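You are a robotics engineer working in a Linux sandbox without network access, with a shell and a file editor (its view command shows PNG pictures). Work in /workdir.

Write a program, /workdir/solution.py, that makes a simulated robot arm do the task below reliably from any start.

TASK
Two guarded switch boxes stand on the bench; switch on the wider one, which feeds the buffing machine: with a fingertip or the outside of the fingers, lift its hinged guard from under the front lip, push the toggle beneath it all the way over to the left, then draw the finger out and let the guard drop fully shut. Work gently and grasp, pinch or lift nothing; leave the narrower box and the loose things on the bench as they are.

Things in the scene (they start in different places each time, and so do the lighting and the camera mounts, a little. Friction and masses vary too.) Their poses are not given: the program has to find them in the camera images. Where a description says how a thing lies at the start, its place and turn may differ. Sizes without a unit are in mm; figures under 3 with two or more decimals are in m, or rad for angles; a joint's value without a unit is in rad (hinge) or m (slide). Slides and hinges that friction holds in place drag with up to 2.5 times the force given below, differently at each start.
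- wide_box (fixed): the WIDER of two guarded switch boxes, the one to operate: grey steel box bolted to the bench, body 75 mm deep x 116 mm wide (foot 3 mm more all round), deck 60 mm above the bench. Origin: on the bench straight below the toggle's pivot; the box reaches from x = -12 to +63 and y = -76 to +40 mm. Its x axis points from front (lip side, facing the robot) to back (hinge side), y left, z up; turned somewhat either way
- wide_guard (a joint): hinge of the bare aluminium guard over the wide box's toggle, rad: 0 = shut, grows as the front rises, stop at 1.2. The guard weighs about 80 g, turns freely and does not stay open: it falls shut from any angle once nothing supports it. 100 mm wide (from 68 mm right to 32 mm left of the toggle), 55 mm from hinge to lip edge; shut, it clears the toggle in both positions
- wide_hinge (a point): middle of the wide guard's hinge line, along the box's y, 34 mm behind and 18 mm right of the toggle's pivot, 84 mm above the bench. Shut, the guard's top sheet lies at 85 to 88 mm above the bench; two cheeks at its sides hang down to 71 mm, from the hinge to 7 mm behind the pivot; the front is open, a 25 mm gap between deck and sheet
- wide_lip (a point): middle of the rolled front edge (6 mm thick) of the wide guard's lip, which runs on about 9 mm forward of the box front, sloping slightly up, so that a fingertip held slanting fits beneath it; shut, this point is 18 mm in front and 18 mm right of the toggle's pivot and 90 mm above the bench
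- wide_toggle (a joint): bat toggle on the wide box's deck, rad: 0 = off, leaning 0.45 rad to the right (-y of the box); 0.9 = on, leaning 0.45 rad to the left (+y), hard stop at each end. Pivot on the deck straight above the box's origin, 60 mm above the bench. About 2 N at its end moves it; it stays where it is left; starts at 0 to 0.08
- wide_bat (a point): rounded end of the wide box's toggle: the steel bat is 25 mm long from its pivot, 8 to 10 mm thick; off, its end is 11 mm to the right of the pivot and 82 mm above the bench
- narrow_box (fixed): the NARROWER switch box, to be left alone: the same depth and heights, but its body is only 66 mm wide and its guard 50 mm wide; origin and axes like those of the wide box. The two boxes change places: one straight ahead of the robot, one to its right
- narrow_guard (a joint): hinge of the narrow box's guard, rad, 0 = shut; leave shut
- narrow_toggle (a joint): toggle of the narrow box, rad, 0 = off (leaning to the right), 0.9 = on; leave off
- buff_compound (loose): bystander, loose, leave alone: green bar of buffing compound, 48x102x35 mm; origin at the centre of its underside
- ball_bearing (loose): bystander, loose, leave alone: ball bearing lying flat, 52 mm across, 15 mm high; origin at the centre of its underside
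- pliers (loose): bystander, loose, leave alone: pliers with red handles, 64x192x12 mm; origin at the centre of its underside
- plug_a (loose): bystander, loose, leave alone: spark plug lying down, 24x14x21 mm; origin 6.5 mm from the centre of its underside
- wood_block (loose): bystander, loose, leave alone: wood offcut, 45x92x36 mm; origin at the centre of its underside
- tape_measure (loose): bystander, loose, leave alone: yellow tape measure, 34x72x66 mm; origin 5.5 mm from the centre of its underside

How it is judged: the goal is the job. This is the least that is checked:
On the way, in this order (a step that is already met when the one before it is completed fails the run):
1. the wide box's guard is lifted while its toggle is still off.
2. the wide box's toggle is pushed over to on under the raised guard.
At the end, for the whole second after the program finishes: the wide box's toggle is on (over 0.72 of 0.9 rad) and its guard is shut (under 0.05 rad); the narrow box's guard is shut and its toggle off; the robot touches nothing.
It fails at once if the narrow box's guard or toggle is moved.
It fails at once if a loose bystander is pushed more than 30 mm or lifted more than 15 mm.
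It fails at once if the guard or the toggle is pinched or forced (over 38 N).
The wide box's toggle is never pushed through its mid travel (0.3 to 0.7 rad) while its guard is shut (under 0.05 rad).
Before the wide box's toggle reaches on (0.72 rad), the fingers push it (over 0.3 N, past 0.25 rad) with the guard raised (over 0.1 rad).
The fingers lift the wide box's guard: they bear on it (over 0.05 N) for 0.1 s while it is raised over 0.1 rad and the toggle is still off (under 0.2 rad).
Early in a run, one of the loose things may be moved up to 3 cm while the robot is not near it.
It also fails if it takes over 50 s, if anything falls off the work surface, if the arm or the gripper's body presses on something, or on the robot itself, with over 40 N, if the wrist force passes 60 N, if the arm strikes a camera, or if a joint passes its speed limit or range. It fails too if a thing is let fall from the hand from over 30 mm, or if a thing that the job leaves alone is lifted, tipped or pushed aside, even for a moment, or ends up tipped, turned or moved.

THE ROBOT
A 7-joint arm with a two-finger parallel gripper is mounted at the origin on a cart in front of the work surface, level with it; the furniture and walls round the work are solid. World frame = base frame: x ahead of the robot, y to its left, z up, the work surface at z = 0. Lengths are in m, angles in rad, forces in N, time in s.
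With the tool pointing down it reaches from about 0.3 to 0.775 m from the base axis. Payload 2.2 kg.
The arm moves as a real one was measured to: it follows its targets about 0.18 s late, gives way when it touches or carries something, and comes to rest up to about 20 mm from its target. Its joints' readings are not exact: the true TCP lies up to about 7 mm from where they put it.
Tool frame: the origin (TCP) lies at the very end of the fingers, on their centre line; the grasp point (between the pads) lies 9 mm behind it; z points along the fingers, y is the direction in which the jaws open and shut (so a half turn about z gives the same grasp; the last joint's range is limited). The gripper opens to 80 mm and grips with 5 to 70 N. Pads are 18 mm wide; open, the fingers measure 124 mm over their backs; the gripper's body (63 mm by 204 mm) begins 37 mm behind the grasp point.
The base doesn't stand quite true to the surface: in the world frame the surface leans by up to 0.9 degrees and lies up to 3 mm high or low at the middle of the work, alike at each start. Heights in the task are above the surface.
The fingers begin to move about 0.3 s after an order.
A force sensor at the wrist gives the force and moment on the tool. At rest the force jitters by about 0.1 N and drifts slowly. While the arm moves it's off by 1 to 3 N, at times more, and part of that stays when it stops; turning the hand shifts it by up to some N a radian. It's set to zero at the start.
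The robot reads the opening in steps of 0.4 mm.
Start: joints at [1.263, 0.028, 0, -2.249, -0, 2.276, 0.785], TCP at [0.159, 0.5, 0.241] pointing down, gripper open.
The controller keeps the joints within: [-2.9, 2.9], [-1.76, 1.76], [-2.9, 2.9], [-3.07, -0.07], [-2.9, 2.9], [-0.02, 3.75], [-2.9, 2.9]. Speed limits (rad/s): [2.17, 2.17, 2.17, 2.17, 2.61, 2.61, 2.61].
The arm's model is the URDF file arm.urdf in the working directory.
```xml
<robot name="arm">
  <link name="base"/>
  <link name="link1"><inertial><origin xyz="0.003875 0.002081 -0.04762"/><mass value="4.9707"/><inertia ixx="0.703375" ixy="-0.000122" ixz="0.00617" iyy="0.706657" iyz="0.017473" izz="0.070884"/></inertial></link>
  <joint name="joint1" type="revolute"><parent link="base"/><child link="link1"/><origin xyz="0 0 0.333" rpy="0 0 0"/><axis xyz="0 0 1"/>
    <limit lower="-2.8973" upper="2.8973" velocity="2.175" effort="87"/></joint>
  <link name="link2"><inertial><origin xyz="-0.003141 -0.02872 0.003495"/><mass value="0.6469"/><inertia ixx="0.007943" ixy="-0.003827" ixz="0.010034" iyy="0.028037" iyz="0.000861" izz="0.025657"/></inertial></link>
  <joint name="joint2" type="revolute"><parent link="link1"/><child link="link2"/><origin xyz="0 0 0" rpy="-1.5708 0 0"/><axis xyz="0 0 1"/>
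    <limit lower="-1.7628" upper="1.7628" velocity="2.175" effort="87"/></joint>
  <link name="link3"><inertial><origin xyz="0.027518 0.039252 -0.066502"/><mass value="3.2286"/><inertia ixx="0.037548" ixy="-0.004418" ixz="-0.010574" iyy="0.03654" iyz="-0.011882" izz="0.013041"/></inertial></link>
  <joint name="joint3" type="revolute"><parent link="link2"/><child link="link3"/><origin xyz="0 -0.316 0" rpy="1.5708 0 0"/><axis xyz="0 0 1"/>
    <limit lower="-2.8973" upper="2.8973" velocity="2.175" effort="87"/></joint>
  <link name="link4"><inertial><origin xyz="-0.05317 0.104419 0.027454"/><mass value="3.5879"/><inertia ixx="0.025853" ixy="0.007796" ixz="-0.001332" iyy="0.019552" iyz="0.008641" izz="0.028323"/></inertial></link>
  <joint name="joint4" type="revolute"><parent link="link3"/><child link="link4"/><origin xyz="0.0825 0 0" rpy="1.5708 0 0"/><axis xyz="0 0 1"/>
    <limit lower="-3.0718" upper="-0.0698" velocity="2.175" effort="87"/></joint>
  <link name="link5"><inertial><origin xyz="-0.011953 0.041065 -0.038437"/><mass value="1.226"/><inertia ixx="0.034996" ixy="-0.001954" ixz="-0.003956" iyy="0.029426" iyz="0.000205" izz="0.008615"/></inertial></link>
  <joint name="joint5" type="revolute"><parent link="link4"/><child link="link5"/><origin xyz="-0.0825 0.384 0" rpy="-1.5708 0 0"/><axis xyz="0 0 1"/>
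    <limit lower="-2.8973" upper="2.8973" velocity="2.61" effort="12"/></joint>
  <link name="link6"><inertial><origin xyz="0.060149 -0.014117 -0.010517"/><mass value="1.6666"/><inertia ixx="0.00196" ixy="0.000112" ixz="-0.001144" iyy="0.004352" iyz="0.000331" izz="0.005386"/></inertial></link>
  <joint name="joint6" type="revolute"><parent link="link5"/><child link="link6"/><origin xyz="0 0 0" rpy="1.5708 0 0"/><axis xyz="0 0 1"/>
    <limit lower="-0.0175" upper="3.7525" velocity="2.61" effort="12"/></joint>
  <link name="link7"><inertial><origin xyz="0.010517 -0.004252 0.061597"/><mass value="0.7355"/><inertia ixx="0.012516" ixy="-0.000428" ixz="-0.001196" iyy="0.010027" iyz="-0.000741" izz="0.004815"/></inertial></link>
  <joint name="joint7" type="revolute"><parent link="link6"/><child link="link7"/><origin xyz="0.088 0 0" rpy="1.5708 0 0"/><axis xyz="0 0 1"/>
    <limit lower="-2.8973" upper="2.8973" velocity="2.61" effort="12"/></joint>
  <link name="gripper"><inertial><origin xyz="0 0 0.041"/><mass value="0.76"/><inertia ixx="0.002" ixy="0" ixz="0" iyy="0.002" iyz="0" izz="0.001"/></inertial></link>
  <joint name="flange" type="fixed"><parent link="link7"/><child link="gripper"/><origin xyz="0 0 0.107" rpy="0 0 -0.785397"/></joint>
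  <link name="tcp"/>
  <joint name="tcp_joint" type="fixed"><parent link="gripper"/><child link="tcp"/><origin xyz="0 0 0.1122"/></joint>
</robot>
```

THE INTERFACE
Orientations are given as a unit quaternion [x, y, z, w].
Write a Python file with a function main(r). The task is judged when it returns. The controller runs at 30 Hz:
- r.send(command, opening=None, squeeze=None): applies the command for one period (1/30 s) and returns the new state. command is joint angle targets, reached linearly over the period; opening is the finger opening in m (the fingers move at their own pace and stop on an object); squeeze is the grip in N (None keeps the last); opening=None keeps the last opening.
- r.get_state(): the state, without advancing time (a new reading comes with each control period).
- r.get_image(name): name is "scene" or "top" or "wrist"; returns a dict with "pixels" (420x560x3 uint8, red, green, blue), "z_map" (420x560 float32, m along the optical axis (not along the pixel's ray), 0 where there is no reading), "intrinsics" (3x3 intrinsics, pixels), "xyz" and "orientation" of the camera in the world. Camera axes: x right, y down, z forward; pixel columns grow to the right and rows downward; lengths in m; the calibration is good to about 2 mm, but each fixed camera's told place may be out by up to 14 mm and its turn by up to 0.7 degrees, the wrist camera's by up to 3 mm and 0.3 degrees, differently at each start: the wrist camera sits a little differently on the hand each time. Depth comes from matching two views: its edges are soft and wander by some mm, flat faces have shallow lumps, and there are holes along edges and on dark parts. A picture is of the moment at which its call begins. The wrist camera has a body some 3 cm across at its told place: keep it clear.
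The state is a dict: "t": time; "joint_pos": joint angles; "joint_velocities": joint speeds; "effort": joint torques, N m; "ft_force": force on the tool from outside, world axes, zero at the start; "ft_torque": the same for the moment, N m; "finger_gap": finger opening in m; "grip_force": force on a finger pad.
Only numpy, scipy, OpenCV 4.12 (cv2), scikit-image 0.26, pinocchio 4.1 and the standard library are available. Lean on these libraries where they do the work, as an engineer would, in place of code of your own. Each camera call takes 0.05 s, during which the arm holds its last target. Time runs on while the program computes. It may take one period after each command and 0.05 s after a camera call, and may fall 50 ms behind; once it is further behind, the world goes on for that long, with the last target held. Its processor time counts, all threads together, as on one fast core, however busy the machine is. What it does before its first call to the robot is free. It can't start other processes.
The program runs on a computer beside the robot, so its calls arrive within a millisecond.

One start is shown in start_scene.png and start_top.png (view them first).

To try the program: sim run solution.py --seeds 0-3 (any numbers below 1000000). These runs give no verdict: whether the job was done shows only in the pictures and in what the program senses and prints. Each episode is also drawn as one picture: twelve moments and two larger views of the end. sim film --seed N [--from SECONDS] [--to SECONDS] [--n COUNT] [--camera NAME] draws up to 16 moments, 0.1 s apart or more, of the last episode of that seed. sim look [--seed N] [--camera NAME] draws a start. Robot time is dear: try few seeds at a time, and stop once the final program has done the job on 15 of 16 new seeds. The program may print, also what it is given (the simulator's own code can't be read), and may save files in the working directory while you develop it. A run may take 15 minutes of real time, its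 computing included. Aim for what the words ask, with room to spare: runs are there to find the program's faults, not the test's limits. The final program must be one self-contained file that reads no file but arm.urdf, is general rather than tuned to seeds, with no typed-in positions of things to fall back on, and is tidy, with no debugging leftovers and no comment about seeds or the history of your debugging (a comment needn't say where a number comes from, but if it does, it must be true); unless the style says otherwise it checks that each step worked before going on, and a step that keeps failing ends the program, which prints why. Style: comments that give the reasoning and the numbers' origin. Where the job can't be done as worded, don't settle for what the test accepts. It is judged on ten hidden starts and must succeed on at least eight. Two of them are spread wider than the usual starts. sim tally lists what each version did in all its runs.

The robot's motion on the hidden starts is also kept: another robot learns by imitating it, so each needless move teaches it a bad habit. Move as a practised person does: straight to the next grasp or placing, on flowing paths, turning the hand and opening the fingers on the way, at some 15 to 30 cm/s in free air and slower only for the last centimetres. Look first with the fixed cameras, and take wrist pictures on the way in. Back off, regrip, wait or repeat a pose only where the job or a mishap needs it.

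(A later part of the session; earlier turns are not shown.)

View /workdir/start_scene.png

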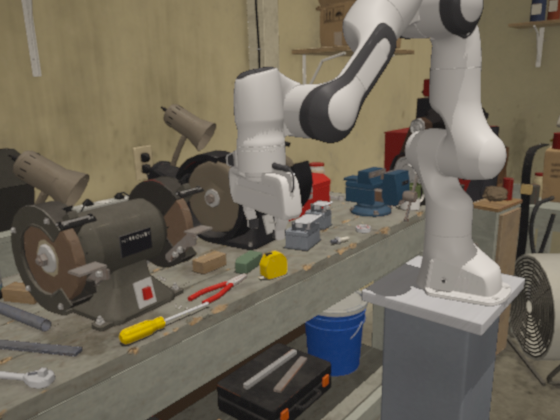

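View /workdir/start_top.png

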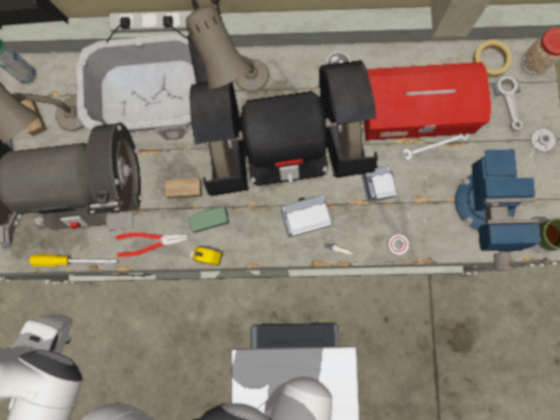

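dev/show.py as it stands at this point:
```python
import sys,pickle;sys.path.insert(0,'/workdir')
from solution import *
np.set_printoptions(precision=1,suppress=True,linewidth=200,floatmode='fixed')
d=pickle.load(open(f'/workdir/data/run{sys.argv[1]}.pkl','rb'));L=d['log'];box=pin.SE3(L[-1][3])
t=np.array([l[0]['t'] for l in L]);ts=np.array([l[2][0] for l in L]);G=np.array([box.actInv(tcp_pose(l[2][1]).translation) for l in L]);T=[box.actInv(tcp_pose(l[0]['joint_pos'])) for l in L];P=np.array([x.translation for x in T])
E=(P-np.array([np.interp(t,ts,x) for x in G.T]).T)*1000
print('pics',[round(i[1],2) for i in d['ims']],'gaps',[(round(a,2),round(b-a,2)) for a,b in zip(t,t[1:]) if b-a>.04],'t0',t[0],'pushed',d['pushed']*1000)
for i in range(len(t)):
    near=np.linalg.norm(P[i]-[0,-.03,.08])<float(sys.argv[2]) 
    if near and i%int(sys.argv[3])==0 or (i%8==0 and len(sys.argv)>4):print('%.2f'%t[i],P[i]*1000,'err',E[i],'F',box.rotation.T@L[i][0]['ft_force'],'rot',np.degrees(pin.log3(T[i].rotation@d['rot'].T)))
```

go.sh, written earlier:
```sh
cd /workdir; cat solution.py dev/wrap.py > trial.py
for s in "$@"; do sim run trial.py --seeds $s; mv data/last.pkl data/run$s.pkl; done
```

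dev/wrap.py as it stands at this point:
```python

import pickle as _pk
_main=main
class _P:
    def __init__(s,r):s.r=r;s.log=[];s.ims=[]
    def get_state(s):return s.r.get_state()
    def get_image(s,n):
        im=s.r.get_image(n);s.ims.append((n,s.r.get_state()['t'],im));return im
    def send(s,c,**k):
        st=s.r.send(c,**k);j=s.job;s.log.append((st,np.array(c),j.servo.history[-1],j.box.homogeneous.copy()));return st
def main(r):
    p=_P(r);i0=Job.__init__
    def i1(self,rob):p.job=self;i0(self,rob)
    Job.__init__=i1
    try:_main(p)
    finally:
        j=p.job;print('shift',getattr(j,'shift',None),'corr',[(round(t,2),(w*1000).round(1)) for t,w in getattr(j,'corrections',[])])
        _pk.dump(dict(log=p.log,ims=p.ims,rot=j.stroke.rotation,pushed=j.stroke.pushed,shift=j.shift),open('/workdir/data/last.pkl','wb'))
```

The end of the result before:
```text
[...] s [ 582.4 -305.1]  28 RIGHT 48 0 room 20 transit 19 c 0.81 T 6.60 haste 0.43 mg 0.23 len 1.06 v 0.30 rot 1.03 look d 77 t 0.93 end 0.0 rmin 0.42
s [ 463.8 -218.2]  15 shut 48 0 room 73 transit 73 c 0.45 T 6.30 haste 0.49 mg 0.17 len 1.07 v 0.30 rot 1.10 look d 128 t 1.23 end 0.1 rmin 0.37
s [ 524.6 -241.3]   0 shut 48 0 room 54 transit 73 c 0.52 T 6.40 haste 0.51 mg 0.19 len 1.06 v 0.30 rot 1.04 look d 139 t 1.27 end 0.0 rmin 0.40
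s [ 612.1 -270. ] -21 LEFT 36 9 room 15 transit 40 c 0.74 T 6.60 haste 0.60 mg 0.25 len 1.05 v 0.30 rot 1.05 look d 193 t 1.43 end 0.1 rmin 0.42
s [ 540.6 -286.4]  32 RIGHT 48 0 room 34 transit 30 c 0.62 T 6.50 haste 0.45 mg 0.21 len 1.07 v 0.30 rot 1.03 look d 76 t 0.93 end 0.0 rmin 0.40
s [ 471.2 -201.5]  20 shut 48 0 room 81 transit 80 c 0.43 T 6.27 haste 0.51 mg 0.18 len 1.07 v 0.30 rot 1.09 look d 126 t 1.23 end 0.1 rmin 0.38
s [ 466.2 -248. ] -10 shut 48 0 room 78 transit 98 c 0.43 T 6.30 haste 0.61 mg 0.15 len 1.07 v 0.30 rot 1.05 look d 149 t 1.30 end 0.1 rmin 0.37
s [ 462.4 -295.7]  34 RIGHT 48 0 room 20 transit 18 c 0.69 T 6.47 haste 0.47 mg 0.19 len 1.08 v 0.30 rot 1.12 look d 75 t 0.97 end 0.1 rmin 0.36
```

```bash
cd /workdir; python3 - <<'E'
s=open('dev/wrap.py').read()
s=s.replace("    try:_main(p)\n","""    try:
        _main(p)
        if INSPECT:
            j=p.job;p.log=list(p.log);n=len(p.log);j.servo.opening=j.stroke.opening
            j.stroke.rotation0=j.stroke.rotation;j.stroke.rotation=Stroke(SHUT,np.radians(27),0.).rotation
            global BLEND_TIME;BLEND_TIME=1.4
            for _ in j.move([(np.array([-.125,-.005,.085]),.05)]):pass
            im=p.get_image('wrist');j.stroke.rotation=j.stroke.rotation0;p.log=p.log[:n]
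""").replace("(w*1000).round(1))","(w*1000).round(0).tolist())").replace("getattr(j,'shift',None)","(j.shift*1000).round(1)")
open('dev/wrap.py','w').write(s)
E
sed -i 's#cat solution.py dev/wrap.py > trial.py#(cat solution.py dev/wrap.py; echo "INSPECT=${INSPECT:-0}") > trial.py#' dev/go.sh
INSPECT=1 bash dev/go.sh 1 40; python3 dev/show.py 1 .045 1; python3 dev/show.py 40 .075 2
```

```text
seed 1: ran (11.12 s, 0.14 s of it while the program computed)
  peaks (forces smoothed over 0.04 s; joint_speed as a share of its limit): {'wrist_N': 18.27, 'joint_speed': 0.47}
  printed:
    wide box at [ 0.523 -0.247], 42 mm of room for the hand
    guard raised to 0.42 rad
    push ended with 14.6 N, -1.5 mm from where the stop should be
    done: the toggle is at its stop and the guard is shut
    shift [2.4 2.1 0.5] corr [(3.56, [3.0, -28.0, 5.0, -14.0, -1.0, 95.0]), (4.11, [-2.0, -0.0, 0.0, 2.0, 2.0, -9.0])]
seed 1 drawn, picture: /workdir/pics/film_22_1.png
1 run
seed 40: ran (12.18 s, 0.23 s of it while the program computed)
  peaks (forces smoothed over 0.04 s; joint_speed as a share of its limit): {'wrist_N': 15.66, 'joint_speed': 0.66}
  printed:
    wide box at [ 0.561 -0.267], 2 mm of room for the hand
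    guard raised to 0.31 rad
    push ended with 13.8 N, -2.7 mm from where the stop should be
    done: the toggle is at its stop and the guard is shut
    shift [ 1.9  1.9 -2.6] corr [(3.88, [10.0, 18.0, 6.0, -9.0, -4.0, 62.0]), (4.7, [-1.0, -3.0, 1.0, -0.0, -3.0, 2.0])]
seed 40 drawn, picture: /workdir/pics/film_23_40.png
1 run
pics [0.05, 0.1, 3.56, 4.11, 5.56, 8.24, 9.82] gaps [(np.float64(3.51), np.float64(0.08)), (np.float64(4.06), np.float64(0.08)), (np.float64(5.51), np.float64(0.08))] t0 0.275 pushed [  5.5 -10.3  73.4]
4.31 [-42.4 -36.4  73.7] err [ 0.7  0.1 -0.6] F [-0.9  0.2 -1.5] rot [-0.3  0.0  0.7]
4.34 [-40.1 -35.9  72.1] err [ 0.9  0.7 -0.5] F [-1.5  0.4 -0.8] rot [-0.2 -0.0  0.6]
4.38 [-37.9 -35.7  70.7] err [ 0.9  1.0 -0.4] F [-1.4  0.4 -0.4] rot [-0.2 -0.0  0.6]
4.41 [-36.0 -35.6  69.5] err [ 0.8  1.0 -0.3] F [-1.9  0.7 -0.3] rot [-0.2 -0.0  0.5]
4.44 [-34.0 -35.9  68.5] err [ 0.7  0.8 -0.2] F [-1.8  0.1 -0.7] rot [-0.2  0.0  0.5]
4.47 [-32.2 -36.2  67.7] err [ 0.6  0.4 -0.2] F [-1.6  0.2 -0.8] rot [-0.2  0.0  0.4]
4.51 [-30.4 -36.6  67.0] err [ 0.4 -0.0 -0.1] F [-1.5  0.3 -0.8] rot [-0.2  0.0  0.3]
4.54 [-28.7 -37.0  66.6] err [ 0.3 -0.4 -0.1] F [-1.3  0.1 -0.7] rot [-0.2  0.0  0.3]
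4.58 [-27.0 -37.4  66.4] err [ 0.2 -0.7 -0.1] F [-1.1 -0.0 -0.6] rot [-0.1 -0.0  0.2]
4.61 [-25.5 -37.6  66.3] err [ 0.1 -0.9 -0.1] F [-1.4 -0.0 -0.6] rot [-0.1 -0.0  0.1]
4.64 [-24.0 -37.8  66.5] err [-0.0 -1.1 -0.1] F [-1.4 -0.1 -0.7] rot [-0.1 -0.0  0.1]
4.67 [-22.5 -37.8  66.7] err [-0.1 -1.1 -0.1] F [-1.7 -0.3 -1.1] rot [-0.1 -0.0  0.1]
4.71 [-21.1 -37.8  67.1] err [-0.2 -1.1 -0.2] F [-1.4 -0.5 -1.2] rot [-0.1  0.0  0.1]
4.74 [-19.7 -37.7  67.8] err [-0.1 -1.0 -0.2] F [-1.1  0.2 -1.1] rot [-0.1  0.0  0.0]
4.78 [-18.3 -37.6  68.7] err [ 0.2 -0.9 -0.3] F [-1.3 -0.0 -1.0] rot [-0.1 -0.0  0.0]
4.81 [-17.3 -37.4  69.9] err [ 0.6 -0.7 -0.3] F [-1.0  0.2 -0.7] rot [-0.1 -0.1 -0.0]
4.84 [-16.6 -37.4  71.3] err [ 0.9 -0.7 -0.5] F [-1.9  0.5 -1.0] rot [-0.2 -0.1 -0.0]
4.88 [-16.4 -37.4  72.8] err [ 0.8 -0.7 -0.7] F [-2.6  0.4 -0.9] rot [-0.2 -0.0 -0.0]
4.91 [-16.5 -37.4  74.2] err [ 0.5 -0.7 -1.1] F [-2.5  0.5 -1.4] rot [-0.2  0.0 -0.0]
4.94 [-16.5 -37.4  75.7] err [ 0.2 -0.7 -1.3] F [-2.1  0.1 -1.3] rot [-0.1  0.1 -0.0]
4.97 [-16.3 -37.4  77.3] err [ 0.1 -0.7 -1.5] F [-2.3 -0.1 -1.1] rot [-0.1  0.1 -0.0]
5.01 [-15.8 -37.4  79.0] err [ 0.2 -0.7 -1.5] F [-2.7  0.2 -1.1] rot [-0.1  0.0  0.0]
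5.04 [-15.2 -37.4  80.8] err [ 0.2 -0.8 -1.6] F [-3.2  0.6 -0.9] rot [-0.0  0.0  0.0]
5.08 [-14.6 -37.5  82.6] err [ 0.2 -0.9 -1.5] F [-3.5  1.1 -1.0] rot [-0.0 -0.0  0.0]
5.11 [-14.0 -37.6  84.3] err [ 0.0 -0.9 -1.4] F [-3.2  1.1 -0.5] rot [-0.0 -0.0  0.0]
5.14 [-13.4 -37.6  85.9] err [-0.2 -0.9 -1.2] F [-3.0  0.5 -0.0] rot [-0.0 -0.0  0.0]
5.17 [-12.9 -37.5  87.1] err [-0.5 -0.8 -0.9] F [-3.5  0.3  0.3] rot [-0.0 -0.0  0.0]
5.21 [-12.3 -37.4  87.8] err [-1.0 -0.7 -0.6] F [-3.4  0.4  0.4] rot [-0.1 -0.1 -0.0]
5.24 [-11.7 -37.3  87.9] err [-1.4 -0.6 -0.3] F [-2.9  0.8 -0.5] rot [-0.1 -0.1 -0.0]
5.28 [-11.0 -37.2  87.8] err [-1.8 -0.5 -0.1] F [-3.1  0.3 -0.3] rot [-0.0 -0.0 -0.0]
5.31 [-10.2 -37.2  87.2] err [-2.2 -0.5  0.2] F [-3.7  0.3 -0.2] rot [-0.0  0.0  0.0]
5.34 [ -9.2 -37.2  86.4] err [-2.5 -0.5  0.5] F [-3.8 -0.0 -0.3] rot [-0.0  0.1  0.0]
5.38 [ -8.0 -37.1  85.5] err [-2.5 -0.4  0.7] F [-3.6  0.0 -0.9] rot [-0.0  0.1  0.0]
5.41 [ -6.6 -37.0  84.3] err [-2.4 -0.4  1.0] F [-3.7 -0.1 -0.8] rot [-0.1  0.1  0.0]
5.44 [ -5.0 -36.9  83.0] err [-2.1 -0.2  1.1] F [-3.2  0.0 -0.5] rot [-0.1  0.1  0.0]
5.47 [ -3.4 -36.8  81.7] err [-1.8 -0.1  1.1] F [-3.2  0.1 -0.5] rot [-0.1  0.1  0.0]
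5.51 [ -1.7 -36.7  80.2] err [-1.4  0.1  0.9] F [-3.0  0.1 -0.4] rot [-0.2  0.1  0.0]
5.59 [  1.8 -36.2  76.7] err [-0.7  0.2  0.3] F [-2.7  0.4 -1.1] rot [-0.2  0.1  0.1]
5.62 [  2.9 -36.0  75.5] err [-0.5  0.1 -0.0] F [-2.7  0.5 -1.0] rot [-0.2  0.1  0.1]
5.66 [  3.8 -35.8  74.5] err [-0.4  0.0 -0.2] F [-2.7 -0.1 -1.0] rot [-0.2  0.1  0.1]
5.69 [  4.5 -35.4  73.8] err [-0.3 -0.2 -0.3] F [-2.5 -0.3 -1.3] rot [-0.2  0.1  0.2]
5.72 [  5.0 -34.8  73.3] err [-0.2 -0.2 -0.4] F [-3.1  0.2 -1.6] rot [-0.2  0.1  0.1]
5.76 [  5.4 -34.2  73.0] err [-0.0 -0.5 -0.4] F [-2.5 -0.0 -1.0] rot [-0.1  0.1  0.1]
5.79 [  5.7 -33.8  73.0] err [ 0.2 -0.9 -0.3] F [-2.3 -0.5 -1.2] rot [-0.1  0.0  0.1]
5.83 [  5.9 -33.2  73.0] err [ 0.3 -1.3 -0.3] F [-2.3 -0.6 -1.1] rot [-0.0 -0.0  0.1]
5.86 [  6.0 -32.5  73.1] err [ 0.5 -1.6 -0.2] F [-2.2 -0.7 -1.0] rot [-0.0 -0.0  0.1]
5.89 [  6.1 -31.6  73.2] err [ 0.6 -1.8 -0.2] F [-2.4 -0.4 -1.4] rot [ 0.0 -0.0  0.1]
5.92 [  6.1 -30.6  73.2] err [ 0.6 -1.8 -0.2] F [-2.5 -0.1 -1.4] rot [ 0.0 -0.0  0.0]
5.96 [  6.1 -29.5  73.2] err [ 0.6 -1.7 -0.2] F [-2.7 -0.4 -1.3] rot [ 0.1 -0.0 -0.0]
5.99 [  6.2 -28.5  73.1] err [ 0.7 -1.7 -0.2] F [-2.2 -5.8 -1.0] rot [ 0.1  0.0 -0.1]
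6.03 [  6.2 -28.5  73.4] err [ 0.7 -2.7 -0.0] F [-1.6 -5.3 -2.5] rot [-0.1  0.1 -0.2]
6.06 [  6.1 -28.2  73.5] err [ 0.7 -3.4  0.1] F [-1.2 -6.0 -1.6] rot [-0.1  0.1 -0.3]
6.09 [  6.2 -27.9  73.7] err [ 0.7 -4.1 -0.2] F [-1.5 -6.4 -1.8] rot [-0.2  0.1 -0.4]
6.12 [  6.2 -27.3  74.0] err [ 0.7 -4.5  0.1] F [-1.9 -5.4 -1.9] rot [-0.2  0.1 -0.4]
6.16 [  6.2 -26.6  74.2] err [ 0.8 -4.8  0.1] F [-1.6 -7.3  0.6] rot [-0.2  0.1 -0.4]
6.19 [  6.3 -26.1  74.6] err [ 0.8 -5.3  0.3] F [-1.9 -6.1 -1.5] rot [-0.2  0.1 -0.4]
6.22 [  6.2 -25.3  75.0] err [ 0.7 -5.5  0.4] F [-1.1 -6.0 -1.6] rot [-0.2  0.0 -0.4]
6.26 [  6.3 -24.1  75.6] err [ 0.8 -5.3  0.4] F [-1.2 -5.9 -1.7] rot [-0.1 -0.0 -0.4]
6.29 [  6.2 -22.8  76.0] err [ 0.8 -5.0  0.6] F [-1.0 -6.7 -1.0] rot [-0.1 -0.0 -0.3]
6.33 [  6.3 -21.6  76.4] err [ 0.8 -4.8  0.6] F [-1.9 -6.8 -1.4] rot [-0.1 -0.0 -0.3]
6.36 [  6.3 -20.4  76.9] err [ 0.8 -4.6  0.5] F [-0.8 -6.6 -3.5] rot [-0.1 -0.0 -0.3]
6.39 [  6.2 -19.0  77.3] err [ 0.8 -4.2  0.4] F [-0.0 -7.1 -3.5] rot [-0.1  0.0 -0.3]
6.42 [  6.3 -17.8  77.5] err [ 0.8 -4.0  0.2] F [ 0.0 -7.9 -2.6] rot [-0.1  0.1 -0.3]
6.46 [  6.3 -17.0  77.7] err [ 0.8 -4.2  0.1] F [-0.4 -8.6 -2.9] rot [-0.2  0.1 -0.3]
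6.49 [  6.3 -16.3  77.9] err [ 0.8 -4.5 -0.1] F [-0.1 -9.1 -3.3] rot [-0.3  0.2 -0.4]
6.53 [  6.3 -15.6  77.9] err [ 0.8 -4.8 -0.2] F [-0.1 -9.3 -2.7] rot [-0.4  0.2 -0.4]
6.56 [  6.3 -15.0  78.0] err [ 0.8 -5.2 -0.2] F [-0.3 -9.0 -2.2] rot [-0.4  0.1 -0.4]
6.59 [  6.3 -14.3  78.0] err [ 0.8 -5.4 -0.2] F [-0.4 -9.3 -2.3] rot [-0.4  0.1 -0.4]
6.62 [  6.3 -13.5  78.0] err [ 0.8 -5.7 -0.2] F [ 0.3 -9.5 -2.8] rot [-0.4  0.0 -0.4]
6.66 [  6.2 -12.7  78.1] err [ 0.7 -5.9 -0.1] F [ 0.3 -9.9 -3.3] rot [-0.4  0.0 -0.4]
6.69 [  6.2 -11.9  78.1] err [ 0.7 -6.1 -0.1] F [  1.7 -14.0  -4.5] rot [-0.4  0.0 -0.4]
6.72 [  6.1 -12.0  78.3] err [ 0.6 -7.2  0.2] F [  1.2 -12.2  -4.3] rot [-0.5  0.0 -0.5]
6.76 [  6.1 -11.9  78.4] err [ 0.6 -8.1  0.3] F [  2.0 -13.6  -4.6] rot [-0.6  0.0 -0.6]
6.79 [  6.1 -11.8  78.4] err [ 0.7 -9.0  0.5] F [  1.7 -14.3  -4.5] rot [-0.7  0.0 -0.6]
6.83 [  6.2 -11.8  78.4] err [  0.7 -10.0   0.4] F [  1.7 -15.3  -4.4] rot [-0.8  0.0 -0.7]
6.86 [  6.1 -11.7  78.5] err [  0.6 -10.9   0.6] F [  2.7 -16.3  -5.8] rot [-0.8  0.1 -0.7]
6.89 [  6.1 -11.6  78.5] err [  0.6 -11.8   0.6] F [  3.2 -17.8  -6.2] rot [-0.9  0.1 -0.8]
6.92 [  5.8 -12.3  78.7] err [-0.2 -0.5  0.3] F [ 2.2 -9.8 -4.4] rot [-1.0  0.1 -0.9]
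6.96 [  5.6 -13.0  79.0] err [-0.1 -1.1  0.7] F [-1.7 -0.0 -0.8] rot [-1.0  0.1 -0.9]
6.99 [  5.5 -13.2  79.0] err [ 0.2 -1.2  0.9] F [-1.7  0.4 -1.5] rot [-0.9 -0.0 -0.9]
7.03 [  5.3 -13.1  78.9] err [ 0.8 -0.8  0.9] F [-1.4  0.4 -0.5] rot [-0.8 -0.1 -0.8]
7.06 [  5.0 -13.1  78.7] err [ 1.5 -0.4  0.9] F [-0.9 -0.0 -0.8] rot [-0.7 -0.1 -0.8]
7.09 [  4.3 -13.2  78.3] err [ 2.1 -0.1  0.9] F [-1.1  0.2 -0.7] rot [-0.5 -0.2 -0.7]
7.12 [  3.1 -13.5  77.8] err [2.5 0.2 0.8] F [-1.5  0.9 -0.5] rot [-0.4 -0.1 -0.6]
7.16 [  1.6 -13.8  77.2] err [2.5 0.3 0.5] F [-1.7  1.2 -1.4] rot [-0.3 -0.1 -0.6]
7.19 [ -0.3 -14.2  76.4] err [2.3 0.4 0.1] F [-2.0  0.7 -1.2] rot [-0.3 -0.0 -0.5]
7.22 [ -2.3 -14.6  75.7] err [ 2.1  0.3 -0.3] F [-1.9 -0.2 -1.9] rot [-0.2  0.1 -0.4]
7.26 [ -4.3 -14.9  75.0] err [ 1.8  0.3 -0.7] F [-2.0 -0.2 -1.4] rot [-0.1  0.1 -0.3]
7.29 [ -6.4 -15.0  74.4] err [ 1.6  0.2 -1.0] F [-2.0 -0.6 -1.4] rot [-0.1  0.1 -0.3]
7.33 [ -8.4 -15.2  73.9] err [ 1.4  0.1 -1.2] F [-2.3 -0.2 -1.1] rot [-0.0  0.1 -0.2]
7.36 [-10.3 -15.2  73.5] err [ 1.2  0.1 -1.4] F [-2.7  0.1 -0.9] rot [ 0.0  0.1 -0.2]
7.39 [-12.2 -15.3  73.2] err [ 1.1  0.0 -1.4] F [-2.1 -0.4 -1.4] rot [ 0.1  0.1 -0.2]
7.42 [-14.1 -15.3  73.0] err [ 1.1  0.0 -1.3] F [-2.0  0.1 -1.3] rot [ 0.1  0.1 -0.1]
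7.46 [-15.9 -15.3  72.8] err [ 1.0 -0.0 -1.2] F [-1.8  0.1 -0.7] rot [ 0.1  0.1 -0.1]
7.49 [-17.8 -15.3  72.7] err [ 1.0  0.0 -1.1] F [-1.9  0.0 -0.9] rot [ 0.0  0.1 -0.1]
7.53 [-19.6 -15.3  72.6] err [ 1.0  0.0 -0.8] F [-2.3  0.1 -0.9] rot [ 0.0  0.1 -0.1]
7.56 [-21.3 -15.2  72.7] err [ 1.1  0.1 -0.6] F [-2.1  0.1 -0.9] rot [ 0.0  0.1 -0.1]
7.59 [-23.0 -15.2  72.7] err [ 1.2  0.1 -0.3] F [-1.9  0.2 -0.9] rot [ 0.0  0.1 -0.1]
7.62 [-24.7 -15.2  72.8] err [1.3 0.1 0.0] F [-2.1  0.3 -1.0] rot [ 0.0  0.0 -0.1]
7.66 [-26.5 -15.3  72.9] err [1.4 0.0 0.2] F [-2.0 -0.3 -0.6] rot [ 0.0  0.0 -0.1]
7.69 [-28.4 -15.3  73.1] err [ 1.5 -0.0  0.3] F [-1.7 -0.3 -0.9] rot [ 0.0 -0.0 -0.1]
7.72 [-30.4 -15.4  73.4] err [ 1.5 -0.1  0.2] F [-1.2  0.0 -0.7] rot [ 0.0 -0.0 -0.1]
7.76 [-32.8 -15.4  74.0] err [ 1.5 -0.1  0.0] F [-1.3 -0.6 -0.2] rot [ 0.0 -0.0 -0.1]
7.79 [-35.4 -15.4  74.7] err [ 1.5 -0.1 -0.2] F [-1.8 -0.2 -0.4] rot [ 0.0 -0.0 -0.1]
7.83 [-38.4 -15.5  75.8] err [ 1.4 -0.2 -0.3] F [-1.8  1.2 -0.1] rot [ 0.0  0.0 -0.1]
7.86 [-41.6 -15.6  77.1] err [ 1.3 -0.3 -0.4] F [-1.8  0.6 -1.3] rot [ 0.0  0.0 -0.1]
pics [0.05, 0.1, 3.88, 4.7, 6.08, 8.8, 10.88] gaps [(np.float64(3.83), np.float64(0.08)), (np.float64(4.65), np.float64(0.08)), (np.float64(6.03), np.float64(0.08))] t0 0.3667 pushed [ 14.4 -48.7  74.6]
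4.55 [-60.4 -68.0  98.0] err [ 0.4  0.1 -0.7] F [-1.1 -0.3  0.6] rot [-1.0  0.7  1.5]
4.62 [-55.6 -69.7  92.4] err [-0.4  0.6 -0.9] F [ 0.1 -0.7  0.2] rot [-0.7  0.6  0.9]
4.73 [-46.2 -72.3  82.3] err [-0.4  0.5 -1.3] F [-0.0 -0.6 -0.5] rot [-0.2  0.4  0.3]
4.80 [-41.3 -73.5  77.6] err [-0.5  0.1 -0.7] F [ 0.0 -0.4 -0.9] rot [0.1 0.4 0.0]
4.87 [-36.6 -74.4  73.6] err [-0.3 -0.3 -0.1] F [-0.5 -0.1 -0.3] rot [ 0.1  0.3 -0.0]
4.93 [-31.8 -74.9  70.0] err [-0.1 -0.4 -0.1] F [-0.2 -0.6 -1.4] rot [0.1 0.3 0.0]
5.00 [-27.2 -75.2  67.0] err [ 0.1 -0.1 -0.6] F [ 0.1  0.2 -0.7] rot [0.1 0.3 0.1]
5.07 [-22.6 -75.7  65.1] err [ 0.4 -0.1 -0.9] F [-0.2  0.6 -1.0] rot [0.1 0.2 0.1]
5.13 [-18.6 -76.3  64.2] err [ 0.7 -0.1 -1.1] F [-0.2 -0.2 -1.2] rot [0.1 0.1 0.0]
5.20 [-15.0 -76.8  63.8] err [ 0.6 -0.2 -1.2] F [-0.3 -0.5 -0.4] rot [ 0.0  0.0 -0.0]
5.27 [-11.7 -77.1  63.9] err [ 0.6 -0.2 -1.6] F [-0.4 -0.4  0.2] rot [-0.0  0.0 -0.0]
5.33 [ -8.9 -77.1  64.7] err [ 0.8 -0.2 -2.1] F [-0.3 -0.6  0.0] rot [-0.1  0.0 -0.0]
5.40 [ -7.1 -77.0  66.8] err [ 1.0 -0.1 -2.4] F [-0.2 -0.4 -0.4] rot [-0.1  0.0 -0.0]
5.47 [ -6.4 -76.7  69.7] err [ 0.8  0.2 -2.6] F [ 0.2 -0.1 -1.0] rot [-0.1  0.1 -0.1]
5.53 [ -5.9 -76.4  73.4] err [ 0.9  0.5 -2.5] F [-1.1 -0.1 -1.1] rot [-0.0  0.1 -0.1]
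5.60 [ -5.3 -76.5  77.3] err [ 0.8  0.3 -2.2] F [-1.0  0.1 -0.2] rot [-0.1  0.1 -0.1]
5.67 [ -4.4 -76.6  81.1] err [ 0.4  0.3 -1.8] F [-1.6 -0.2  0.2] rot [-0.1  0.1 -0.0]
5.73 [ -3.5 -76.6  84.3] err [-0.2  0.3 -1.4] F [-1.5  0.1  0.0] rot [-0.0  0.0  0.0]
5.80 [ -2.2 -76.6  86.2] err [-0.9  0.1 -0.9] F [-1.7  0.6 -0.2] rot [-0.1 -0.1  0.0]
5.87 [ -0.3 -76.7  86.8] err [-1.2 -0.1 -0.1] F [-1.3 -0.1  0.2] rot [-0.2 -0.1  0.1]
5.93 [  2.3 -76.5  85.4] err [-1.2 -0.2  0.5] F [-1.2  0.0  0.3] rot [-0.2 -0.1  0.1]
6.00 [  5.1 -76.3  82.6] err [-1.0 -0.3  0.3] F [-1.2  0.4  0.1] rot [-0.2 -0.0  0.2]
6.12 [ 10.0 -76.0  77.8] err [-0.5 -0.7 -0.4] F [-1.4 -0.0 -0.2] rot [-0.2  0.0  0.2]
6.18 [ 12.2 -75.7  75.7] err [-0.4 -0.8 -0.6] F [-0.7 -0.2 -0.4] rot [-0.2  0.0  0.2]
6.25 [ 13.6 -74.8  74.2] err [-0.3 -1.1 -0.8] F [-1.1 -0.9 -0.6] rot [-0.2  0.0  0.2]
6.32 [ 14.2 -73.2  73.7] err [-0.2 -1.2 -1.0] F [-0.7 -0.1 -0.7] rot [-0.2  0.0  0.1]
6.38 [ 14.3 -71.4  73.8] err [-0.1 -1.4 -0.8] F [ 0.2 -0.5 -0.2] rot [-0.3  0.0  0.1]
6.45 [ 14.2 -69.2  73.8] err [-0.2 -1.2 -0.8] F [ 0.0 -0.2 -0.2] rot [-0.3  0.0  0.1]
6.52 [ 14.2 -66.9  73.9] err [-0.2 -0.8 -0.7] F [-0.1 -1.1 -0.2] rot [-0.2 -0.0  0.2]
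6.58 [ 14.0 -66.2  74.0] err [-0.4 -2.1 -0.6] F [-0.5 -4.5  0.2] rot [-0.3  0.0 -0.1]
6.65 [ 13.8 -65.9  74.5] err [-0.6 -3.9 -1.2] F [ 0.2 -4.3 -2.8] rot [-0.4  0.1 -0.2]
6.72 [ 13.9 -64.8  74.7] err [-0.5 -4.7 -0.9] F [-1.4 -7.0  2.4] rot [-0.3  0.0 -0.2]
6.78 [ 13.8 -63.9  75.3] err [-0.6 -5.9 -0.8] F [-0.7 -6.6 -0.0] rot [-0.3  0.0 -0.3]
6.85 [ 13.8 -62.0  76.1] err [-0.6 -6.0 -0.6] F [ 0.0 -7.2  0.6] rot [-0.4  0.1 -0.3]
6.92 [ 13.8 -59.8  76.9] err [-0.6 -5.8 -0.4] F [-1.1 -7.4  0.2] rot [-0.3  0.0 -0.3]
6.98 [ 13.7 -57.4  77.7] err [-0.7 -5.4 -0.5] F [ 2.9 -7.9 -3.1] rot [-0.4  0.1 -0.3]
7.05 [ 13.7 -55.8  78.0] err [-0.7 -5.8 -0.9] F [ 0.3 -8.8  0.0] rot [-0.5  0.1 -0.3]
7.12 [ 13.6 -54.9  78.2] err [-0.8 -6.9 -1.1] F [-0.0 -9.2 -0.0] rot [-0.5  0.2 -0.5]
7.18 [ 13.6 -53.7  78.3] err [-0.8 -7.7 -1.1] F [ -0.2 -10.1  -0.4] rot [-0.5  0.1 -0.5]
7.25 [ 13.6 -52.2  78.5] err [-0.8 -8.2 -1.0] F [ 0.1 -9.8 -1.5] rot [-0.5  0.1 -0.5]
7.32 [ 13.4 -51.5  78.6] err [-1.0 -9.5 -0.8] F [  1.4 -11.9  -2.2] rot [-0.6  0.2 -0.7]
7.38 [ 13.3 -51.4  78.8] err [ -1.1 -11.3  -0.5] F [  1.1 -13.3  -2.6] rot [-0.8  0.2 -0.9]
7.45 [ 13.1 -51.2  78.8] err [ -1.3 -13.2  -0.5] F [  2.0 -15.3  -3.5] rot [-0.8  0.2 -1.0]
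7.52 [ 12.8 -52.3  78.8] err [-0.2 -0.9  0.1] F [ 2.3 -7.5 -1.7] rot [-0.9  0.2 -1.2]
7.58 [ 12.8 -53.6  78.7] err [ 0.4 -1.8  0.4] F [-0.1  0.4 -0.5] rot [-0.8  0.2 -1.3]
7.65 [ 12.2 -53.4  78.0] err [ 1.3 -0.7  0.5] F [ 1.0  0.1 -0.1] rot [-0.7  0.2 -1.1]
7.72 [ 10.6 -53.7  76.8] err [2.1 0.2 0.5] F [ 0.6 -0.1  0.4] rot [-0.5  0.1 -0.8]
7.78 [  7.7 -54.4  74.8] err [ 2.1  0.4 -0.2] F [-0.3 -0.0 -0.5] rot [-0.4  0.2 -0.5]
7.85 [  3.8 -55.1  72.9] err [ 1.7  0.2 -1.3] F [-0.5  0.2 -0.2] rot [-0.3  0.2 -0.3]
7.92 [ -0.2 -55.5  71.8] err [ 1.2 -0.0 -1.8] F [-0.2  0.0 -0.4] rot [-0.2  0.2 -0.1]
7.98 [ -4.1 -55.7  71.4] err [ 0.9 -0.2 -1.7] F [-0.0 -0.3 -0.3] rot [-0.1  0.2 -0.0]
8.05 [ -7.8 -55.7  71.4] err [ 0.9 -0.2 -1.2] F [-0.4  0.1  0.2] rot [-0.0  0.1 -0.0]
8.12 [-11.3 -55.5  71.5] err [ 1.0 -0.0 -0.5] F [-0.3 -0.6  0.2] rot [-0.0  0.1 -0.0]
8.18 [-14.9 -55.2  71.5] err [ 1.0  0.2 -0.0] F [-0.0 -0.4 -0.3] rot [ 0.0  0.1 -0.0]
8.25 [-18.8 -55.1  71.5] err [ 1.0  0.3 -0.0] F [-0.3  0.1 -0.8] rot [ 0.0  0.0 -0.0]
8.32 [-23.1 -55.2  72.1] err [ 1.0  0.3 -0.4] F [ 0.6 -0.1 -1.0] rot [ 0.0  0.1 -0.0]
8.38 [-28.4 -55.4  74.0] err [ 1.1  0.1 -0.8] F [ 0.5 -0.3 -1.1] rot [-0.0  0.1  0.0]
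8.45 [-34.8 -55.5  76.9] err [ 1.0 -0.0 -0.6] F [-0.6  0.4 -0.4] rot [-0.0  0.1  0.0]
8.52 [-41.4 -55.5  80.1] err [ 0.4 -0.0 -0.1] F [-0.7 -0.3 -0.3] rot [0.0 0.1 0.0]
8.58 [-46.9 -55.3  82.8] err [-0.3  0.1  0.5] F [-1.0 -0.3  0.4] rot [ 0.0  0.1 -0.0]
8.65 [-50.4 -55.2  84.6] err [-0.8  0.2  0.8] F [-0.8 -0.4  0.3] rot [ 0.1  0.1 -0.0]
8.72 [-52.0 -55.2  85.4] err [-0.8  0.2  0.9] F [-0.8 -0.2 -0.1] rot [ 0.1  0.1 -0.0]
```

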